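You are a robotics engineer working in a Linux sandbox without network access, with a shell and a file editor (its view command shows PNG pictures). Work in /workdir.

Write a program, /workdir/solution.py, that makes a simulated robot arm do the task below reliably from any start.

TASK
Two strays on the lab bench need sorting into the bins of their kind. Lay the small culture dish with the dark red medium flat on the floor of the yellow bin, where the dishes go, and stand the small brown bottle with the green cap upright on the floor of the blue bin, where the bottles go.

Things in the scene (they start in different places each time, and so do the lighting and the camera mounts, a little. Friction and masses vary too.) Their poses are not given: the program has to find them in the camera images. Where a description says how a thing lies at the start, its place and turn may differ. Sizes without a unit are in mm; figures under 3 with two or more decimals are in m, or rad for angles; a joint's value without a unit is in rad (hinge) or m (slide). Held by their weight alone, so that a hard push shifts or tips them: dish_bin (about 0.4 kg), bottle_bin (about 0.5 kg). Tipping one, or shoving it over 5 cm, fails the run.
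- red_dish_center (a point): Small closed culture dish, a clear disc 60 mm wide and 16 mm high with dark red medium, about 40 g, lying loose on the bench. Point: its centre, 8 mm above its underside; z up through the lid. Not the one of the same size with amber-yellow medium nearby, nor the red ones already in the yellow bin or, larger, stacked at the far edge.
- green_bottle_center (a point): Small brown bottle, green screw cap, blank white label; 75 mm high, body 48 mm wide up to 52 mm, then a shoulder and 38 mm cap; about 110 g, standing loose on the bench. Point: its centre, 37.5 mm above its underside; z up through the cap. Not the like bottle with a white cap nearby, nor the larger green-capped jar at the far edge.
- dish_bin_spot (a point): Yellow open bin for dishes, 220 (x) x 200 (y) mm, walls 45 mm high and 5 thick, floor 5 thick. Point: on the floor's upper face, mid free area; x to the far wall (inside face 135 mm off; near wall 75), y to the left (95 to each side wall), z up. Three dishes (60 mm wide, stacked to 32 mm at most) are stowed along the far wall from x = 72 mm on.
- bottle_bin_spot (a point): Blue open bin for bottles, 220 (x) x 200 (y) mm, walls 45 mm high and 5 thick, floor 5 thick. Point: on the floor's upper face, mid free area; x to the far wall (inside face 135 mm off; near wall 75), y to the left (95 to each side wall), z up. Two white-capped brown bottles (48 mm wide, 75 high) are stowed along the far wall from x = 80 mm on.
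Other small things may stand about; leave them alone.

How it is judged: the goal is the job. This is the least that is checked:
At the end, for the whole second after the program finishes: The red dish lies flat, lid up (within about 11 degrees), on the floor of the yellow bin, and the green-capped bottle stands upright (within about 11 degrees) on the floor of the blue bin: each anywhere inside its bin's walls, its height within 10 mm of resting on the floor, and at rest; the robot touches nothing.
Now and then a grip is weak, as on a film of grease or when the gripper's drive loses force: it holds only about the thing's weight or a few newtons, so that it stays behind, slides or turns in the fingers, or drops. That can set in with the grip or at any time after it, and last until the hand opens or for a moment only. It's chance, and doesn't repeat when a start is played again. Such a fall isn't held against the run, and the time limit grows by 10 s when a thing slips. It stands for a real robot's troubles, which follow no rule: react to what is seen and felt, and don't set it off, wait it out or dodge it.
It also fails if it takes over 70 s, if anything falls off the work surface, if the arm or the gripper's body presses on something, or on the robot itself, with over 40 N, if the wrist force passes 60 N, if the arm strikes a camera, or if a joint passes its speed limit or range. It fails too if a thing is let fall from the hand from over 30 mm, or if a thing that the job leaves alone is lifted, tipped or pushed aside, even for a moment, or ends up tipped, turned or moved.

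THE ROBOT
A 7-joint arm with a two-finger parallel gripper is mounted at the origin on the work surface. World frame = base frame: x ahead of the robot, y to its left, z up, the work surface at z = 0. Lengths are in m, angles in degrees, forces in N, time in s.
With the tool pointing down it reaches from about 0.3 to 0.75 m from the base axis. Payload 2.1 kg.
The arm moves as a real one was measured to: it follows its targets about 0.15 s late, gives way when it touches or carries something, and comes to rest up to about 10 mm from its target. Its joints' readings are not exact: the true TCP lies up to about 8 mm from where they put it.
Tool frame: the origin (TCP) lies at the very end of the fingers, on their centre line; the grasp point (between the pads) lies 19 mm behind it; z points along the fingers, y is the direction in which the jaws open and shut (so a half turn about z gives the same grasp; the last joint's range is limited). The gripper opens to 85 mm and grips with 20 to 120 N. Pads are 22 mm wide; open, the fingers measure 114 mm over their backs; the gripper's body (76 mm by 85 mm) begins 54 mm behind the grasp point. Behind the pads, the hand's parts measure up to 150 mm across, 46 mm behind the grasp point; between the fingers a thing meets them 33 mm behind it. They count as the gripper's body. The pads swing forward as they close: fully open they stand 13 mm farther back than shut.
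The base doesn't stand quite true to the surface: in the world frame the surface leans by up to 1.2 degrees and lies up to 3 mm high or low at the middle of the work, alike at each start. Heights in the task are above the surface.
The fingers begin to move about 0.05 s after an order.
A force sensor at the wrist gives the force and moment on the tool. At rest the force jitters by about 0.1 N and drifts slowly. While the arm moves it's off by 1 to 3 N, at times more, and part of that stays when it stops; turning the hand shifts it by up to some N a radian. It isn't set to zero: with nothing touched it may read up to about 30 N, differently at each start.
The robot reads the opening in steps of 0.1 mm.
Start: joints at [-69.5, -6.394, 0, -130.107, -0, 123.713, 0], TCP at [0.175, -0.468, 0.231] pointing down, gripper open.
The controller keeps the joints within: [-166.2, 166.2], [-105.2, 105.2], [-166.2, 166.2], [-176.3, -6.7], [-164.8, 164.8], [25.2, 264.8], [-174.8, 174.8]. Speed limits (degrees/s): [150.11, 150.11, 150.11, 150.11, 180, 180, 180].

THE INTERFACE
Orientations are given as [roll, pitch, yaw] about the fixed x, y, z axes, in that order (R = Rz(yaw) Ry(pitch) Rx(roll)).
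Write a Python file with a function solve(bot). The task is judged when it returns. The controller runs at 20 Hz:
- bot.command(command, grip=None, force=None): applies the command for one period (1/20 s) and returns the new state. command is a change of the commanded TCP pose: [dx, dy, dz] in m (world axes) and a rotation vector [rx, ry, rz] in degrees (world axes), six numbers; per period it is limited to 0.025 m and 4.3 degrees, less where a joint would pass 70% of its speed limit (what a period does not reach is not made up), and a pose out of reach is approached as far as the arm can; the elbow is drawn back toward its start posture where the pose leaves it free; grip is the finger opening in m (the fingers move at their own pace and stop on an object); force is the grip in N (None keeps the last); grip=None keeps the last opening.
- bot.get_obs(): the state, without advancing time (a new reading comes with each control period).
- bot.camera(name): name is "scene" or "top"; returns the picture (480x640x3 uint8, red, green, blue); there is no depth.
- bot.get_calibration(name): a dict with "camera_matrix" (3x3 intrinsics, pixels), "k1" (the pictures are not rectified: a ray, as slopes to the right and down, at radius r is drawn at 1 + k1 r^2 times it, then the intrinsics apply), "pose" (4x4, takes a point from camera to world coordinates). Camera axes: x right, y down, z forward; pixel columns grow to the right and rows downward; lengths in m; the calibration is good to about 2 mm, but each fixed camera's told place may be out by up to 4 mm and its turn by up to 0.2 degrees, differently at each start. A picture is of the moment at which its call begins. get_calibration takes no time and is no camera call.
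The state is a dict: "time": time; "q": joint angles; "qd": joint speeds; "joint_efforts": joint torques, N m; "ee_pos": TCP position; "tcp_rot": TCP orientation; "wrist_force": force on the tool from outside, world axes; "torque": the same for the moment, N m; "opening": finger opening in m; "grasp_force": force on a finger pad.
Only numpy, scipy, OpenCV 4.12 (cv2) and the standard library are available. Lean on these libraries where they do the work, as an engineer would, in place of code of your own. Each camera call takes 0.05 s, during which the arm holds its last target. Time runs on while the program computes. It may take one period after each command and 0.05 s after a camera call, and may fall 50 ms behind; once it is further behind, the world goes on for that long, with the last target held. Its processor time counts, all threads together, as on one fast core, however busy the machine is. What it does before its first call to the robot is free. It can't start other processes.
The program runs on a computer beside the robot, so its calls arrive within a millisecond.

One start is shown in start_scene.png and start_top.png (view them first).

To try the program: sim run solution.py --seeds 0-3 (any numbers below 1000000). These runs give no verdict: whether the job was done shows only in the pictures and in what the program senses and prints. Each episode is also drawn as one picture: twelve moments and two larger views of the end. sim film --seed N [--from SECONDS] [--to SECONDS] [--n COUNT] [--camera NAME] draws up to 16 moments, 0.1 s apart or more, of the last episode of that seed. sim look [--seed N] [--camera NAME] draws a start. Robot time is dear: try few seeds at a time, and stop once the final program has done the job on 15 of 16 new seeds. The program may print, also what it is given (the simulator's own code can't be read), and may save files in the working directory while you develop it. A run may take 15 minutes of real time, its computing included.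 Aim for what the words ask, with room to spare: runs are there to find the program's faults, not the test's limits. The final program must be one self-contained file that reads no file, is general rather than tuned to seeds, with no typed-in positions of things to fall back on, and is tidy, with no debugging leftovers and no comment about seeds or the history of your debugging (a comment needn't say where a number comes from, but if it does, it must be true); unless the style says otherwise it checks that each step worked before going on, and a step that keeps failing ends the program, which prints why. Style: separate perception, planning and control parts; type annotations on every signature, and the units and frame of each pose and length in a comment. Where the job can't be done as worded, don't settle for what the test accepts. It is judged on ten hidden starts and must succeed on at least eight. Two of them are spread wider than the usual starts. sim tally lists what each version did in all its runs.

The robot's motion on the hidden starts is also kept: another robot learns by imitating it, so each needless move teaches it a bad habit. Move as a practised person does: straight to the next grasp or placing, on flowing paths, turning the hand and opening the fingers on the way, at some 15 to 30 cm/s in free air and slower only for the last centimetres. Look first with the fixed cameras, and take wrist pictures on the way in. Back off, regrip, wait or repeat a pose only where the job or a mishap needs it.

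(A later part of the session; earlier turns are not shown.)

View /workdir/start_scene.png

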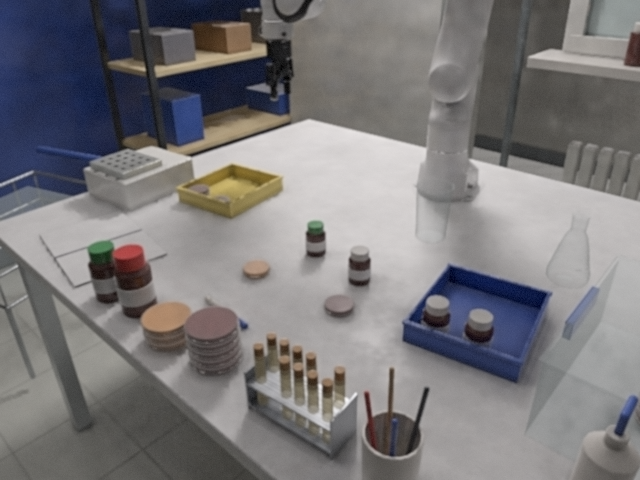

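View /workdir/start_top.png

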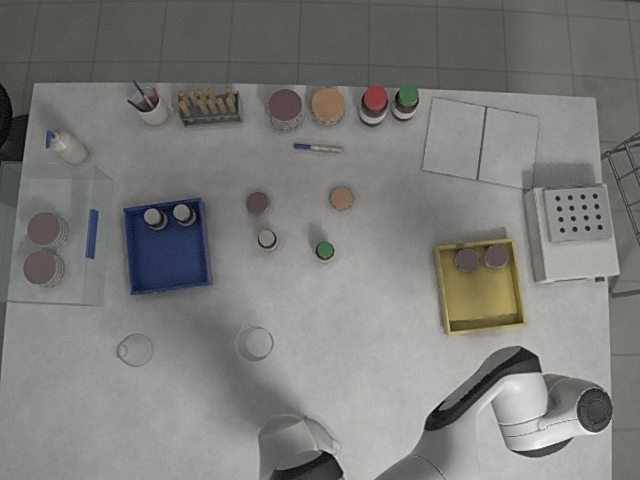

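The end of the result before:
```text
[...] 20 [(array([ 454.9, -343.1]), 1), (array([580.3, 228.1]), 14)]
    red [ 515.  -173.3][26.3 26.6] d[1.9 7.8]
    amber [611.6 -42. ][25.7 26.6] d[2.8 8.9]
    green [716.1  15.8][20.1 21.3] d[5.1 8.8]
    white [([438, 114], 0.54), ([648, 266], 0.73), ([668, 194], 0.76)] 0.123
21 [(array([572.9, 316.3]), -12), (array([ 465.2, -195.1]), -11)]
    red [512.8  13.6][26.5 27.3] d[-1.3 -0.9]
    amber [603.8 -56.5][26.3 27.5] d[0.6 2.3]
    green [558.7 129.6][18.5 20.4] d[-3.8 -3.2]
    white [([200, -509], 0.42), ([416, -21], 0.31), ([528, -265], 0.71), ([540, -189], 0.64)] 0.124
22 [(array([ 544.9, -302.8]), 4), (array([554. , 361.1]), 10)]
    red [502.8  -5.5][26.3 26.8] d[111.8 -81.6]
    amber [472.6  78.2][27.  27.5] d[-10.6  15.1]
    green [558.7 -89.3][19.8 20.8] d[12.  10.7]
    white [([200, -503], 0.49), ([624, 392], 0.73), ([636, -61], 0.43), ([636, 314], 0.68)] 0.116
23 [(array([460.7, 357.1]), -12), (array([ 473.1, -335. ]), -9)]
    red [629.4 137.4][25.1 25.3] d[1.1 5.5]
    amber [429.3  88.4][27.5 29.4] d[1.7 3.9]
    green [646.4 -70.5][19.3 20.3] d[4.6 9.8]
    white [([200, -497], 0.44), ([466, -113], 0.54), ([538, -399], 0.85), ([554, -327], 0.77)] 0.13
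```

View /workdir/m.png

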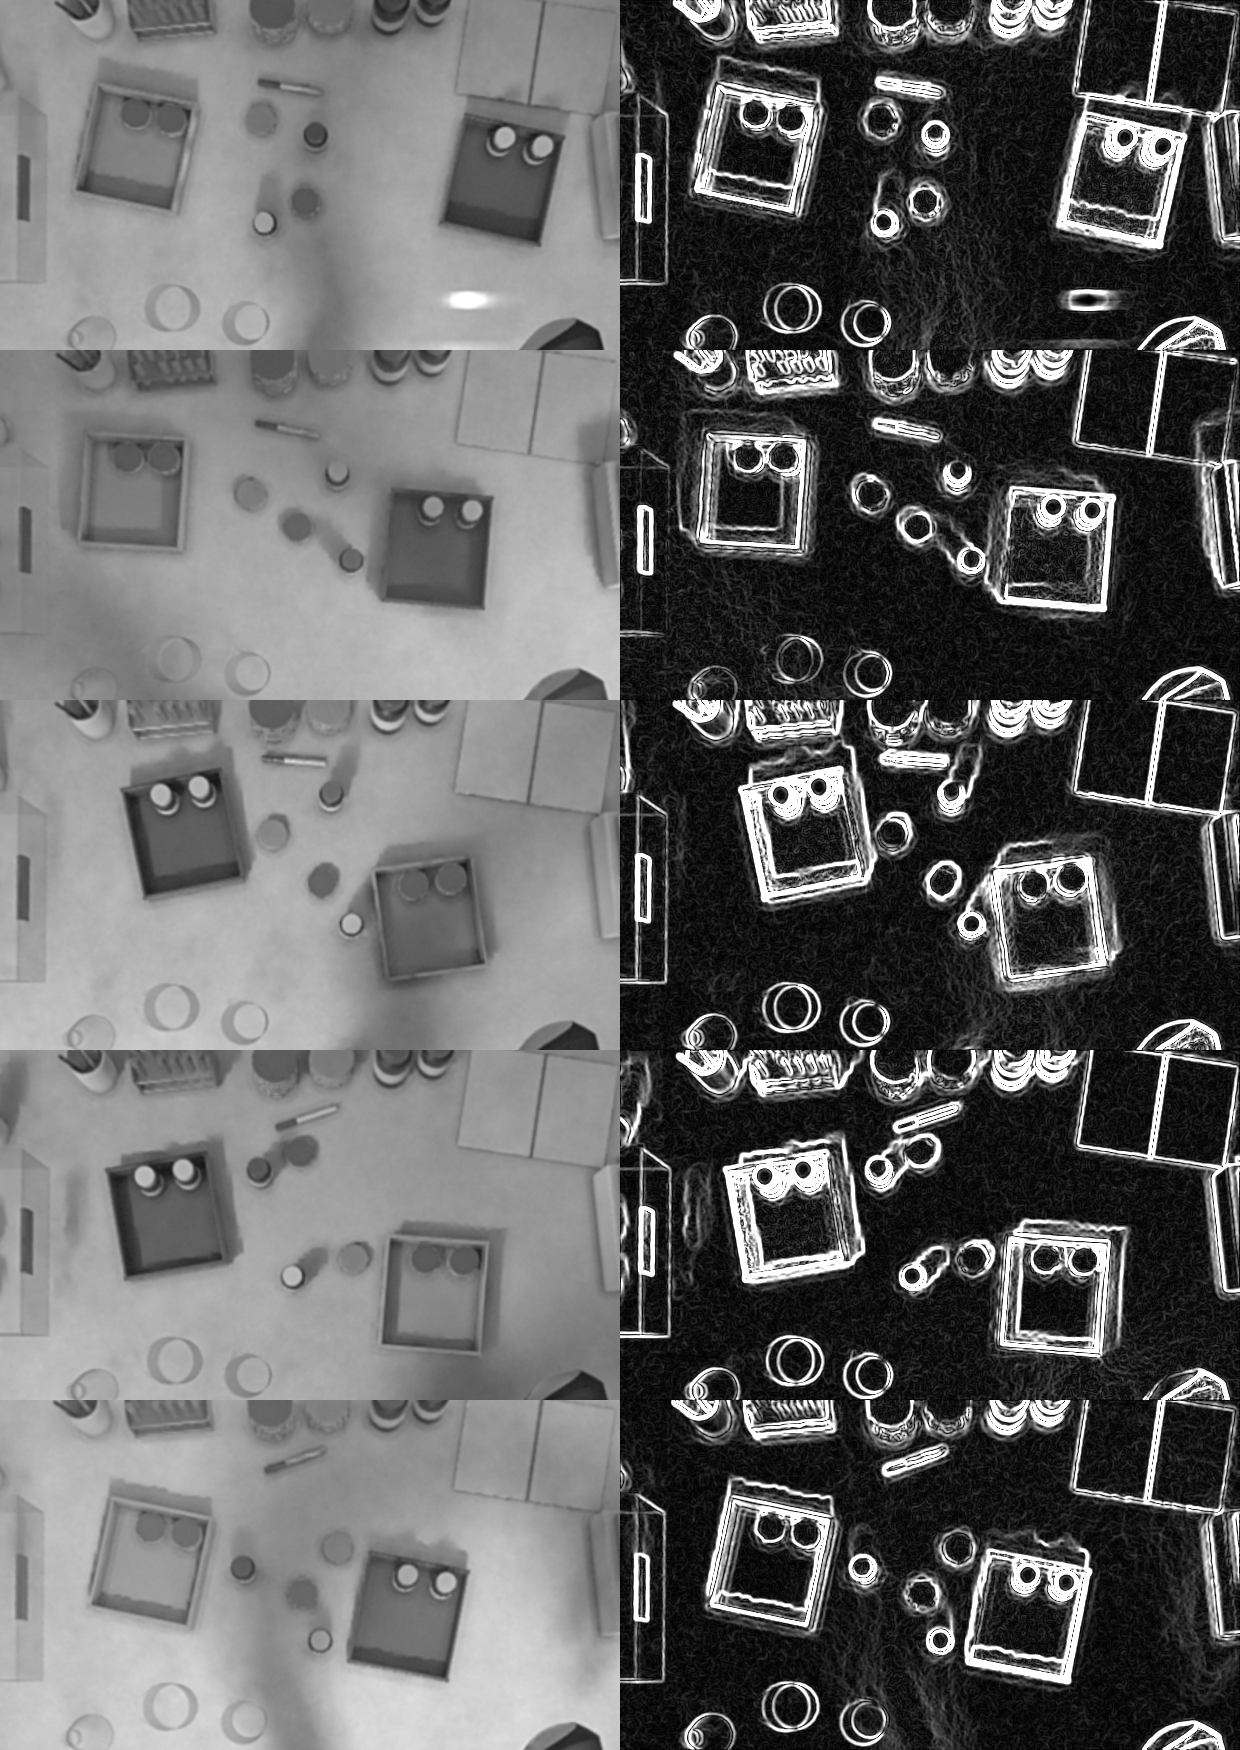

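```bash
cd /workdir; cat parts/0_head.py parts/1_perc.py > probe.py; cat >> probe.py <<'E'
import pickle
def solve(bot):
    cal={n:bot.get_calibration(n) for n in("top","scene")}
    log=[];pics=[]
    def snap(tag): pics.append((tag,bot.get_obs(),bot.camera('scene'),bot.camera('top')))
    snap('start')
    v=View(Camera(cal['top']),pics[0][3])
    bins=[find_bin(v,c) for c in('yellow','blue')]
    dish=[p for p,a in find_discs(v,'red',.055,.012) if .022<a[0] and a[1]<.03 and abs(p[1])<.4 and not any(b.covers(p) for b in bins)][0]
    o=bot.get_obs();P=np.array(o['ee_pos']);Y=o['tcp_rot'][2]
    def step(p,y,g=None):
        nonlocal P,Y
        o=bot.command([*(p-P),0,0,y-Y],g,40);P=p.copy();Y=y;log.append((P,Y,o));return o
    def go(p,y,T,w=12):
        a,b=P.copy(),Y;n=int(T*20)
        for i in range(1,n+1):
            s=(1-np.cos(np.pi*i/n))/2;step(a+(p-a)*s,b+(y-b)*s)
        for i in range(w):step(P,Y)
    go(at_height(dish,.14),-45,2.6,20);snap('hi')
    go(at_height(dish,.03),-45,1);snap('lo')
    f0=bot.get_obs()['wrist_force'][2]
    for i in range(60):
        o=step(P-UP*.0012,Y)
        if o['wrist_force'][2]-f0>6:break
    print('touch',o['ee_pos'],P,dish)
    for i in range(4):step(P,Y)
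    snap('touch')
    go(P+UP*.016,Y,.3,8)
    for i in range(16):step(P,Y,0.)
    snap('grip')
    go(P+UP*.02,Y,.5);snap('lift')
    go(P-UP*.02,Y,.7,5)
    for i in range(12):step(P,Y,0.085)
    go(at_height(dish,.14),Y,1,0)
    go(at_height(dish,.14),45,1.5);snap('hi2')
    go(at_height(bins[0].centre,.14),0,2);snap('b0')
    go(at_height(bins[1].centre,.14),0,3);snap('b1')
    pickle.dump((cal,log,pics,dish),open(f"data/p_{cal['top']['pose'][0][3]:.6f}.pkl",'wb'));print('KEY',f"{cal['top']['pose'][0][3]:.6f}")
E
cat > ren.py <<'E'
import re,os,sys
t=sys.stdin.read();print(t)
for blk in re.split(r'(?m)^(?=seed \d+:)',t):
    m=re.match(r'seed (\d+):.*?KEY (\S+)',blk,re.S)
    if m: os.rename(f'data/p_{m[2]}.pkl',f'data/{sys.argv[1]}{m[1]}.pkl')
E
sim run probe.py --seeds 5,12,15 | python3 ren.py p
python3 - <<'E'
import pickle,numpy as np,cv2
np.set_printoptions(precision=1,suppress=True,linewidth=200)
cal,log,pics,dish=pickle.load(open('data/p15.pkl','rb'))
for i,(P,Y,o) in enumerate(log[:240]):
    if i%3==0 or 135<i<185:print(i,round(o['time'],2),P*1e3,(o['ee_pos']-P)*1e3,o['tcp_rot'],o['wrist_force'],round(o['opening']*1e3,1),round(o['grasp_force'],1))
E
```

```text
seed 5: ran (23.05 s)
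  peaks (forces smoothed over 0.04 s; joint_speed as a share of its limit): {'wrist_N': 11.77, 'joint_speed': 0.47}
  printed:
    touch [ 0.55878284 -0.14385468 -0.00963995] [ 0.5665709  -0.14449849 -0.018     ] [ 0.5665709  -0.14449849]
    KEY 0.297184
seed 12: ran (22.95 s)
  peaks (forces smoothed over 0.04 s; joint_speed as a share of its limit): {'wrist_N': 20.94, 'joint_speed': 0.47}
  printed:
    touch [ 0.43058483 -0.02001067 -0.00800665] [ 0.43754028 -0.02027915 -0.0156    ] [ 0.43754028 -0.02027915]
    KEY 0.302259
seed 15: ran (23.0 s)
  peaks (forces smoothed over 0.04 s; joint_speed as a share of its limit): {'wrist_N': 22.13, 'joint_speed': 0.48}
  printed:
    touch [ 0.4050878  -0.20204337 -0.00861298] [ 0.41088263 -0.20561937 -0.0168    ] [ 0.41088263 -0.20561937]
    KEY 0.321825
seed 5 drawn, picture: /workdir/pics/film_27_5.png
seed 12 drawn, picture: /workdir/pics/film_27_12.png
seed 15 drawn, picture: /workdir/pics/film_27_15.png
3 run

0 0.15 [ 175.2 -467.8  231.2] [-0.2 -0.2  0.1] [-180.     0.   -69.5] [-1.7 -1.4  3.3] 85.4 0.0
3 0.3 [ 178.4 -464.2  230. ] [-3.4 -3.8  1.3] [180.    0.  -69.5] [-1.9 -1.6  3.5] 85.4 0.0
6 0.45 [ 185.4 -456.5  227.3] [-8.1 -9.   2.4] [180.    0.2 -69.1] [-2.3 -1.   3.1] 85.4 0.0
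9 0.6 [ 195.9 -444.8  223.2] [-11.  -13.2   2. ] [179.9   0.8 -68. ] [-2.5 -1.4  4.1] 85.4 0.0
12 0.75 [ 209.5 -429.6  217.9] [-13.6 -16.5   1.5] [179.8   1.5 -66.6] [-1.8 -1.8  3.7] 85.4 0.0
15 0.9 [ 225.9 -411.4  211.6] [-16.4 -19.1   2.5] [179.6   2.  -65. ] [-1.7 -2.1  3.5] 85.4 0.0
18 1.05 [ 244.5 -390.7  204.4] [-18.5 -21.    3.8] [179.4   2.1 -63.2] [-1.9 -1.4  2.8] 85.4 0.0
21 1.2 [ 264.7 -368.2  196.6] [-19.8 -22.1   4.4] [179.4   2.1 -61.3] [-2.1 -0.9  3.4] 85.4 0.0
24 1.35 [ 285.8 -344.8  188.4] [-20.6 -22.5   4.7] [179.3   2.1 -59.2] [-1.3 -1.7  2.9] 85.4 0.0
27 1.5 [ 307.1 -321.   180.1] [-20.8 -22.4   4.8] [179.3   2.  -57. ] [-1.2 -1.7  2.9] 85.4 0.0
30 1.65 [ 328.  -297.8  172.1] [-20.7 -21.5   4.9] [179.3   1.9 -54.8] [-1.3 -2.1  2.9] 85.4 0.0
33 1.8 [ 347.7 -275.9  164.4] [-20.9 -19.5   6.2] [179.2   1.6 -52.6] [-0.7 -1.7  3.3] 85.4 0.0
36 1.95 [ 365.7 -255.9  157.5] [-21.2 -17.    8.3] [179.1   1.2 -50.5] [-2.5 -1.   3.7] 85.4 0.0
39 2.1 [ 381.2 -238.6  151.5] [-20.3 -14.3   9.1] [179.1   0.9 -48.7] [-3.1 -0.9  3.8] 85.4 0.0
42 2.25 [ 393.9 -224.5  146.6] [-18.4 -11.1   7.4] [179.2   0.8 -47.1] [-1.9 -1.5  3.7] 85.4 0.0
45 2.4 [ 403.2 -214.1  143. ] [-16.3  -7.3   4.8] [179.4   0.8 -45.9] [-2.  -1.4  3.4] 85.4 0.0
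48 2.55 [ 409.  -207.8  140.7] [-12.8  -3.4   3.5] [179.6   0.7 -45.1] [-2.4 -1.4  3.4] 85.4 0.0
51 2.7 [ 410.9 -205.6  140. ] [-8.5  1.   2.3] [179.8   0.8 -44.5] [-1.9 -0.9  3.4] 85.4 0.0
54 2.85 [ 410.9 -205.6  140. ] [-5.9  3.6  1.4] [179.8   0.8 -44.3] [-2.  -1.3  3.4] 85.4 0.0
57 3.0 [ 410.9 -205.6  140. ] [-6.   3.   1.4] [179.9   0.8 -44.4] [-2.1 -1.6  3.6] 85.4 0.0
60 3.15 [ 410.9 -205.6  140. ] [-6.   2.8  1.6] [180.    0.8 -44.5] [-2.1 -1.6  3.4] 85.4 0.0
63 3.3 [ 410.9 -205.6  140. ] [-5.7  3.2  1.7] [-179.9    0.8  -44.4] [-2.  -1.4  3.4] 85.4 0.0
66 3.45 [ 410.9 -205.6  140. ] [-5.6  3.4  1.8] [-179.9    0.8  -44.4] [-2.1 -1.4  3.6] 85.4 0.0
69 3.6 [ 410.9 -205.6  140. ] [-5.6  3.5  1.7] [-179.8    0.9  -44.4] [-2.3 -1.4  3.4] 85.4 0.0
72 3.85 [ 410.9 -205.6  139.3] [-5.4  3.8  2.4] [-179.7    0.9  -44.5] [-2.2 -1.4  3.3] 85.4 0.0
75 4.0 [ 410.9 -205.6  129.5] [-5.4  4.  11.6] [-179.7    0.9  -44.5] [-2.2 -1.5  3.9] 85.4 0.0
78 4.15 [ 410.9 -205.6  110. ] [-4.8  3.9 24.3] [-179.7    1.1  -44.5] [-2.  -1.6  4.6] 85.4 0.0
81 4.3 [ 410.9 -205.6   85. ] [-5.8  4.2 29.8] [-179.7    1.3  -44.5] [-2.5 -1.8  4.4] 85.4 0.0
84 4.45 [ 410.9 -205.6   60. ] [-6.7  4.6 28.2] [-179.7    1.4  -44.5] [-1.8 -1.6  3.2] 85.4 0.0
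87 4.6 [ 410.9 -205.6   40.5] [-6.6  4.6 21.7] [-179.7    1.5  -44.6] [-2.1 -1.5  3.7] 85.4 0.0
90 4.75 [ 410.9 -205.6   30.7] [-6.5  4.6 10.6] [-179.7    1.6  -44.6] [-1.2 -1.1  2.6] 85.4 0.0
93 4.9 [ 410.9 -205.6   30. ] [-6.3  4.6  0.2] [-179.7    1.4  -44.6] [-1.8 -1.6  2.9] 85.4 0.0
96 5.05 [ 410.9 -205.6   30. ] [-4.8  3.9 -0.4] [-179.7    1.3  -44.6] [-2.  -1.5  3.8] 85.4 0.0
99 5.2 [ 410.9 -205.6   30. ] [-3.6  3.2  0.2] [-179.7    1.1  -44.5] [-1.9 -1.4  3.6] 85.4 0.0
102 5.35 [ 410.9 -205.6   30. ] [-3.7  3.1  0.2] [-179.7    1.1  -44.5] [-1.8 -1.5  3.6] 85.4 0.0
105 5.6 [ 410.9 -205.6   27.6] [-3.9  2.9  2.5] [-179.8    1.1  -44.5] [-2.1 -1.4  3.4] 85.4 0.0
108 5.75 [ 410.9 -205.6   24. ] [-4.1  2.8  5.9] [-179.9    1.1  -44.5] [-2.1 -1.5  3.7] 85.4 0.0
111 5.9 [ 410.9 -205.6   20.4] [-4.5  2.9  7.4] [-179.9    1.2  -44.5] [-2.  -1.4  3.5] 85.4 0.0
114 6.05 [ 410.9 -205.6   16.8] [-4.9  3.2  6.9] [-179.9    1.2  -44.5] [-2.1 -1.1  3.8] 85.4 0.0
117 6.2 [ 410.9 -205.6   13.2] [-5.2  3.3  6.4] [-179.9    1.2  -44.5] [-2.1 -1.3  3.8] 85.4 0.0
120 6.35 [ 410.9 -205.6    9.6] [-5.4  3.5  6.4] [-179.9    1.2  -44.5] [-1.9 -1.3  3.7] 85.4 0.0
123 6.5 [ 410.9 -205.6    6. ] [-5.6  3.6  6.7] [-179.9    1.2  -44.5] [-1.9 -1.5  3.4] 85.4 0.0
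126 6.65 [ 410.9 -205.6    2.4] [-5.9  3.7  6.8] [-179.9    1.1  -44.5] [-2.2 -1.5  3.6] 85.4 0.0
129 6.8 [ 410.9 -205.6   -1.2] [-6.1  3.8  6.9] [-179.9    1.1  -44.5] [-2.2 -1.3  3.3] 85.4 0.0
132 6.95 [ 410.9 -205.6   -4.8] [-6.1  3.8  6.9] [-179.9    1.1  -44.5] [-2.2 -1.1  3.7] 85.4 0.0
135 7.1 [ 410.9 -205.6   -8.4] [-6.   3.8  7. ] [-179.9    1.1  -44.5] [-1.8 -1.3  3.7] 85.4 0.0
136 7.15 [ 410.9 -205.6   -9.6] [-6.   3.7  7. ] [-179.9    1.1  -44.5] [-2.  -1.4  3.3] 85.4 0.0
137 7.2 [ 410.9 -205.6  -10.8] [-6.   3.8  7. ] [-179.9    1.1  -44.5] [-1.8 -1.6  3.5] 85.4 0.0
138 7.25 [ 410.9 -205.6  -12. ] [-6.   3.7  7. ] [-179.9    1.1  -44.5] [-1.9 -1.6  3.7] 85.4 0.0
139 7.3 [ 410.9 -205.6  -13.2] [-6.   3.7  7. ] [-179.9    1.1  -44.5] [-2.3 -1.6  3.7] 85.4 0.0
140 7.35 [ 410.9 -205.6  -14.4] [-6.   3.7  7. ] [-179.9    1.1  -44.5] [-1.8 -1.3  3.6] 85.4 0.0
141 7.4 [ 410.9 -205.6  -15.6] [-6.   3.7  7. ] [-179.9    1.1  -44.5] [-2.5 -1.1  7.3] 85.4 2.3
142 7.45 [ 410.9 -205.6  -16.8] [-5.8  3.6  8.2] [-179.9    1.1  -44.7] [-6.4  1.1 12.4] 85.4 4.2
143 7.5 [ 410.9 -205.6  -16.8] [-5.8  3.6  8.2] [-179.9    1.1  -44.7] [-5.1  0.6 12.5] 85.4 4.7
144 7.55 [ 410.9 -205.6  -16.8] [-5.8  3.6  8.1] [-180.     1.1  -44.7] [-5.   0.6 12. ] 85.4 4.1
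145 7.6 [ 410.9 -205.6  -16.8] [-5.8  3.6  8.1] [-180.     1.1  -44.7] [-4.8  0.5 11.2] 85.4 3.7
146 7.65 [ 410.9 -205.6  -16.8] [-5.8  3.6  8.1] [-180.     1.1  -44.7] [-4.9  0.5 11.1] 85.4 3.6
147 7.8 [ 410.9 -205.6  -15.7] [-5.8  3.6  7. ] [180.    1.1 -44.7] [-4.8  0.6 11. ] 85.4 3.6
148 7.85 [ 410.9 -205.6  -12.8] [-5.9  3.6  4.1] [180.    1.1 -44.7] [-4.8  0.5 10.8] 85.4 3.5
149 7.9 [ 410.9 -205.6   -8.8] [-5.9  3.6  0.1] [180.    1.1 -44.7] [-4.8  0.5 10.7] 85.4 3.5
150 7.95 [ 410.9 -205.6   -4.8] [-5.8  3.6 -3.9] [180.    1.1 -44.7] [-5.2  0.5 10.5] 85.4 3.4
151 8.0 [ 410.9 -205.6   -1.9] [-5.7  3.5 -6.7] [180.    1.1 -44.7] [-5.8  1.2  9.3] 85.4 2.8
152 8.05 [ 410.9 -205.6   -0.8] [-5.4  3.4 -7.6] [180.    1.  -44.7] [-2.8 -1.   3.5] 85.4 0.0
153 8.1 [ 410.9 -205.6   -0.8] [-4.   2.6 -6.8] [-180.     0.9  -44.7] [-2.8 -0.9  3.6] 85.4 0.0
154 8.15 [ 410.9 -205.6   -0.8] [-2.2  1.7 -5.8] [-179.9    0.7  -44.7] [-2.3 -1.3  4. ] 85.4 0.0
155 8.2 [ 410.9 -205.6   -0.8] [-0.8  1.  -4.9] [-179.9    0.6  -44.7] [-1.8 -1.5  4.1] 85.4 0.0
156 8.25 [ 410.9 -205.6   -0.8] [-0.1  0.6 -4.4] [-179.8    0.5  -44.7] [-2.  -1.5  3.6] 85.4 0.0
157 8.3 [ 410.9 -205.6   -0.8] [ 0.1  0.5 -4.3] [-179.8    0.4  -44.7] [-2.3 -1.3  3.6] 85.4 0.0
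158 8.35 [ 410.9 -205.6   -0.8] [ 0.   0.5 -4.3] [-179.8    0.4  -44.7] [-2.3 -1.2  3.6] 85.4 0.0
159 8.4 [ 410.9 -205.6   -0.8] [ 0.1  0.4 -4.3] [-179.8    0.4  -44.7] [-2.2 -1.4  3.5] 85.4 0.0
160 8.45 [ 410.9 -205.6   -0.8] [ 0.1  0.4 -4.3] [-179.9    0.4  -44.7] [-2.1 -1.4  3.7] 85.4 0.0
161 8.5 [ 410.9 -205.6   -0.8] [ 0.1  0.4 -4.3] [-179.9    0.4  -44.7] [-2.1 -1.3  3.6] 85.4 0.0
162 8.55 [ 410.9 -205.6   -0.8] [ 0.   0.4 -4.3] [-179.9    0.4  -44.7] [-2.2 -1.4  3.4] 79.8 0.0
163 8.6 [ 410.9 -205.6   -0.8] [-0.3 -0.4 -3.7] [-179.9    0.4  -44.7] [-25.8  -6.2  48.2] 73.3 23.9
164 8.65 [ 410.9 -205.6   -0.8] [-1.9 -4.  -0.7] [180.    0.3 -45.1] [-3.4 -2.4  4.5] 66.2 0.0
165 8.7 [ 410.9 -205.6   -0.8] [-1.3 -4.9  0.7] [180.    0.1 -45.1] [-6.9  1.1 27.8] 59.1 21.5
166 8.75 [ 410.9 -205.6   -0.8] [-0.3 -4.4  1.5] [-180.    0.  -45.] [-1.7 -2.1  4.2] 58.5 42.9
167 8.8 [ 410.9 -205.6   -0.8] [-0.1 -2.9  1.2] [-180.     0.1  -44.8] [-2.1 -1.7  2.5] 58.5 42.9
168 8.85 [ 410.9 -205.6   -0.8] [ 0.2 -1.7  1.1] [180.    0.1 -44.7] [-2.  -2.2  7.4] 58.5 43.3
169 8.9 [ 410.9 -205.6   -0.8] [ 0.4 -1.1  1.1] [180.    0.1 -44.6] [-2.5 -1.8  7.1] 58.5 43.3
170 8.95 [ 410.9 -205.6   -0.8] [ 0.5 -1.   1.1] [180.    0.1 -44.6] [-2.3 -1.6  7.2] 58.5 43.3
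171 9.0 [ 410.9 -205.6   -0.8] [ 0.5 -1.   1.1] [180.    0.1 -44.6] [-2.2 -1.6  7.2] 58.5 43.3
172 9.05 [ 410.9 -205.6   -0.8] [ 0.5 -1.   1.1] [180.    0.1 -44.6] [-2.2 -1.7  7.2] 58.5 43.3
173 9.1 [ 410.9 -205.6   -0.8] [ 0.5 -1.   1.1] [180.    0.1 -44.6] [-2.3 -1.7  7.3] 58.5 43.3
174 9.15 [ 410.9 -205.6   -0.8] [ 0.5 -1.   1.1] [180.    0.1 -44.6] [-2.2 -1.6  7.1] 58.5 43.3
175 9.2 [ 410.9 -205.6   -0.8] [ 0.5 -1.   1.1] [180.    0.1 -44.6] [-2.2 -1.7  7.2] 58.5 43.3
176 9.25 [ 410.9 -205.6   -0.8] [ 0.5 -1.   1.1] [180.    0.1 -44.6] [-2.3 -1.7  7.3] 58.5 43.3
177 9.4 [ 410.9 -205.6   -0.3] [ 0.5 -1.   0.6] [180.    0.1 -44.6] [-2.3 -1.7  7.2] 58.5 43.3
178 9.45 [ 410.9 -205.6    1.1] [ 0.5 -1.  -0.8] [180.    0.1 -44.6] [-2.3 -1.7  7.2] 58.5 43.3
179 9.5 [ 410.9 -205.6    3.3] [ 0.5 -1.  -3. ] [180.    0.1 -44.6] [-2.2 -1.6  7.2] 58.5 43.3
180 9.55 [ 410.9 -205.6    6.1] [ 0.5 -1.  -5.8] [180.    0.1 -44.6] [-2.2 -1.8  6.4] 58.5 43.3
181 9.6 [ 410.9 -205.6    9.2] [ 0.6 -1.1 -8.8] [180.    0.1 -44.6] [-2.1 -1.7  4. ] 58.5 43.0
182 9.65 [ 410.9 -205.6   12.3] [  0.6  -1.1 -11.8] [180.    0.1 -44.6] [-2.2 -1.4  2.8] 58.5 42.9
183 9.7 [ 410.9 -205.6   15.1] [  1.   -1.2 -14.1] [-180.     0.   -44.6] [-2.2 -1.3  2.3] 58.5 42.9
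184 9.75 [ 410.9 -205.6   17.3] [  1.8  -1.6 -15.1] [-179.9   -0.1  -44.6] [-2.4 -1.8  2.4] 58.5 42.9
186 9.85 [ 410.9 -205.6   19.2] [  4.   -2.6 -12.5] [-179.8   -0.5  -44.5] [-1.5 -1.1  3. ] 58.5 42.9
189 10.0 [ 410.9 -205.6   19.2] [ 5.2 -3.5 -5.6] [-179.9   -0.7  -44.5] [-1.6 -1.1  3.3] 58.5 42.9
192 10.15 [ 410.9 -205.6   19.2] [ 4.9 -3.2 -4.3] [-179.9   -0.6  -44.5] [-2.1 -1.6  3.1] 58.5 42.9
195 10.3 [ 410.9 -205.6   19.2] [ 3.9 -2.8 -4.8] [-179.9   -0.5  -44.5] [-2.1 -1.3  3. ] 58.5 42.9
198 10.45 [ 410.9 -205.6   19.2] [ 3.8 -2.8 -4.9] [-180.    -0.5  -44.5] [-2.  -1.4  3.1] 58.5 42.9
201 10.7 [ 410.9 -205.6   17. ] [ 3.8 -2.8 -2.7] [-180.    -0.5  -44.5] [-1.9 -1.4  3.1] 58.5 42.9
204 10.85 [ 410.9 -205.6   11.4] [ 2.9 -2.4  2.4] [180.   -0.4 -44.5] [-1.8 -1.3  3.2] 58.5 42.9
207 11.0 [ 410.9 -205.6    4.9] [ 0.2 -1.1  7.3] [179.9  -0.2 -44.5] [-1.9 -0.9  3.2] 58.5 42.9
210 11.15 [ 410.9 -205.6    0.2] [-2.9  0.6  7.6] [179.7   0.4 -44.5] [-2.1 -1.1  3.7] 58.5 42.9
213 11.3 [ 410.9 -205.6   -0.8] [-6.1  2.2  3.3] [179.5   1.  -44.5] [-2.1 -1.5  3. ] 58.5 42.9
216 11.45 [ 410.9 -205.6   -0.8] [-6.3  2.2  1.7] [179.5   1.  -44.5] [-2.1 -1.6  3.8] 58.5 43.0
219 11.6 [ 410.9 -205.6   -0.8] [-5.7  1.9  2. ] [179.5   0.9 -44.5] [-2.  -1.5  3.9] 64.4 0.0
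222 11.75 [ 410.9 -205.6   -0.8] [-5.5  1.9  2. ] [179.5   0.9 -44.5] [-2.  -1.4  3.8] 84.1 0.0
225 11.9 [ 410.9 -205.6   -0.8] [-5.6  1.8  2. ] [179.5   0.9 -44.5] [-2.  -1.5  3.6] 85.0 0.0
228 12.05 [ 410.9 -205.6   -0.8] [-5.5  1.8  2.1] [179.5   0.9 -44.5] [-2.  -1.6  3.5] 85.0 0.0
231 12.2 [ 410.9 -205.6    2.6] [-5.6  1.8 -1.4] [179.5   0.9 -44.5] [-2.1 -1.6  3.6] 85.0 0.0
234 12.35 [ 410.9 -205.6   19.8] [ -4.    0.9 -17.7] [179.6   0.7 -44.5] [-2.6 -1.   3.1] 85.0 0.0
237 12.5 [ 410.9 -205.6   47.8] [  3.   -2.8 -36.9] [179.9  -0.3 -44.5] [-2.1 -1.4  1.9] 85.0 0.0
```

```bash
cd /workdir; cat > vp.py <<'E'
import pickle
exec(open('parts/0_head.py').read()+open('parts/1_perc.py').read())
R1=[];R2=[]
for s in (5,12,15):
    cal,log,pics,dish=pickle.load(open(f'data/p{s}.pkl','rb'))
    cs,ct=Camera(cal['scene']),Camera(cal['top']);r1=[];r2=[]
    for tag,o,a,b in pics:
        if tag in('start','hi','lo','grip','hi2'):
            R=Rotation.from_euler('xyz',o['tcp_rot'],degrees=True).as_matrix()
            u,v=cs.project(o['ee_pos']).astype(int)
            A=cv2.copyMakeBorder(a,100,100,100,100,0)[v+30:v+130,u+60:u+140,::-1]
            A=cv2.resize(A,None,fx=4,fy=4,interpolation=cv2.INTER_CUBIC)
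            for sg in(-1,1):
              for x in(-.011,.011):
                p=cs.project(o['ee_pos']+R@[x,sg*o['opening']/2,-.013 if o['opening']>.08 else -.005])
                cv2.circle(A,tuple(((p-[u-40,v-70]+.5)*4).astype(int).tolist()),2,(0,255,255),-1)
            r1.append(A)
        if tag in('start','hi','lo','b0','b1'):
            u,v=ct.project(o['ee_pos']+UP*.25).astype(int)
            B=cv2.copyMakeBorder(b,100,100,100,100,0)[v+20:v+180,u+20:u+180,::-1]
            r2.append(cv2.resize(B,None,fx=2,fy=2,interpolation=cv2.INTER_CUBIC))
    R1.append(np.hstack(r1));R2.append(np.hstack(r2))
cv2.imwrite('m.png',np.vstack(R1));cv2.imwrite('m2.png',np.vstack(R2))
E
python3 vp.py
```

View /workdir/m.png

View /workdir/m2.png

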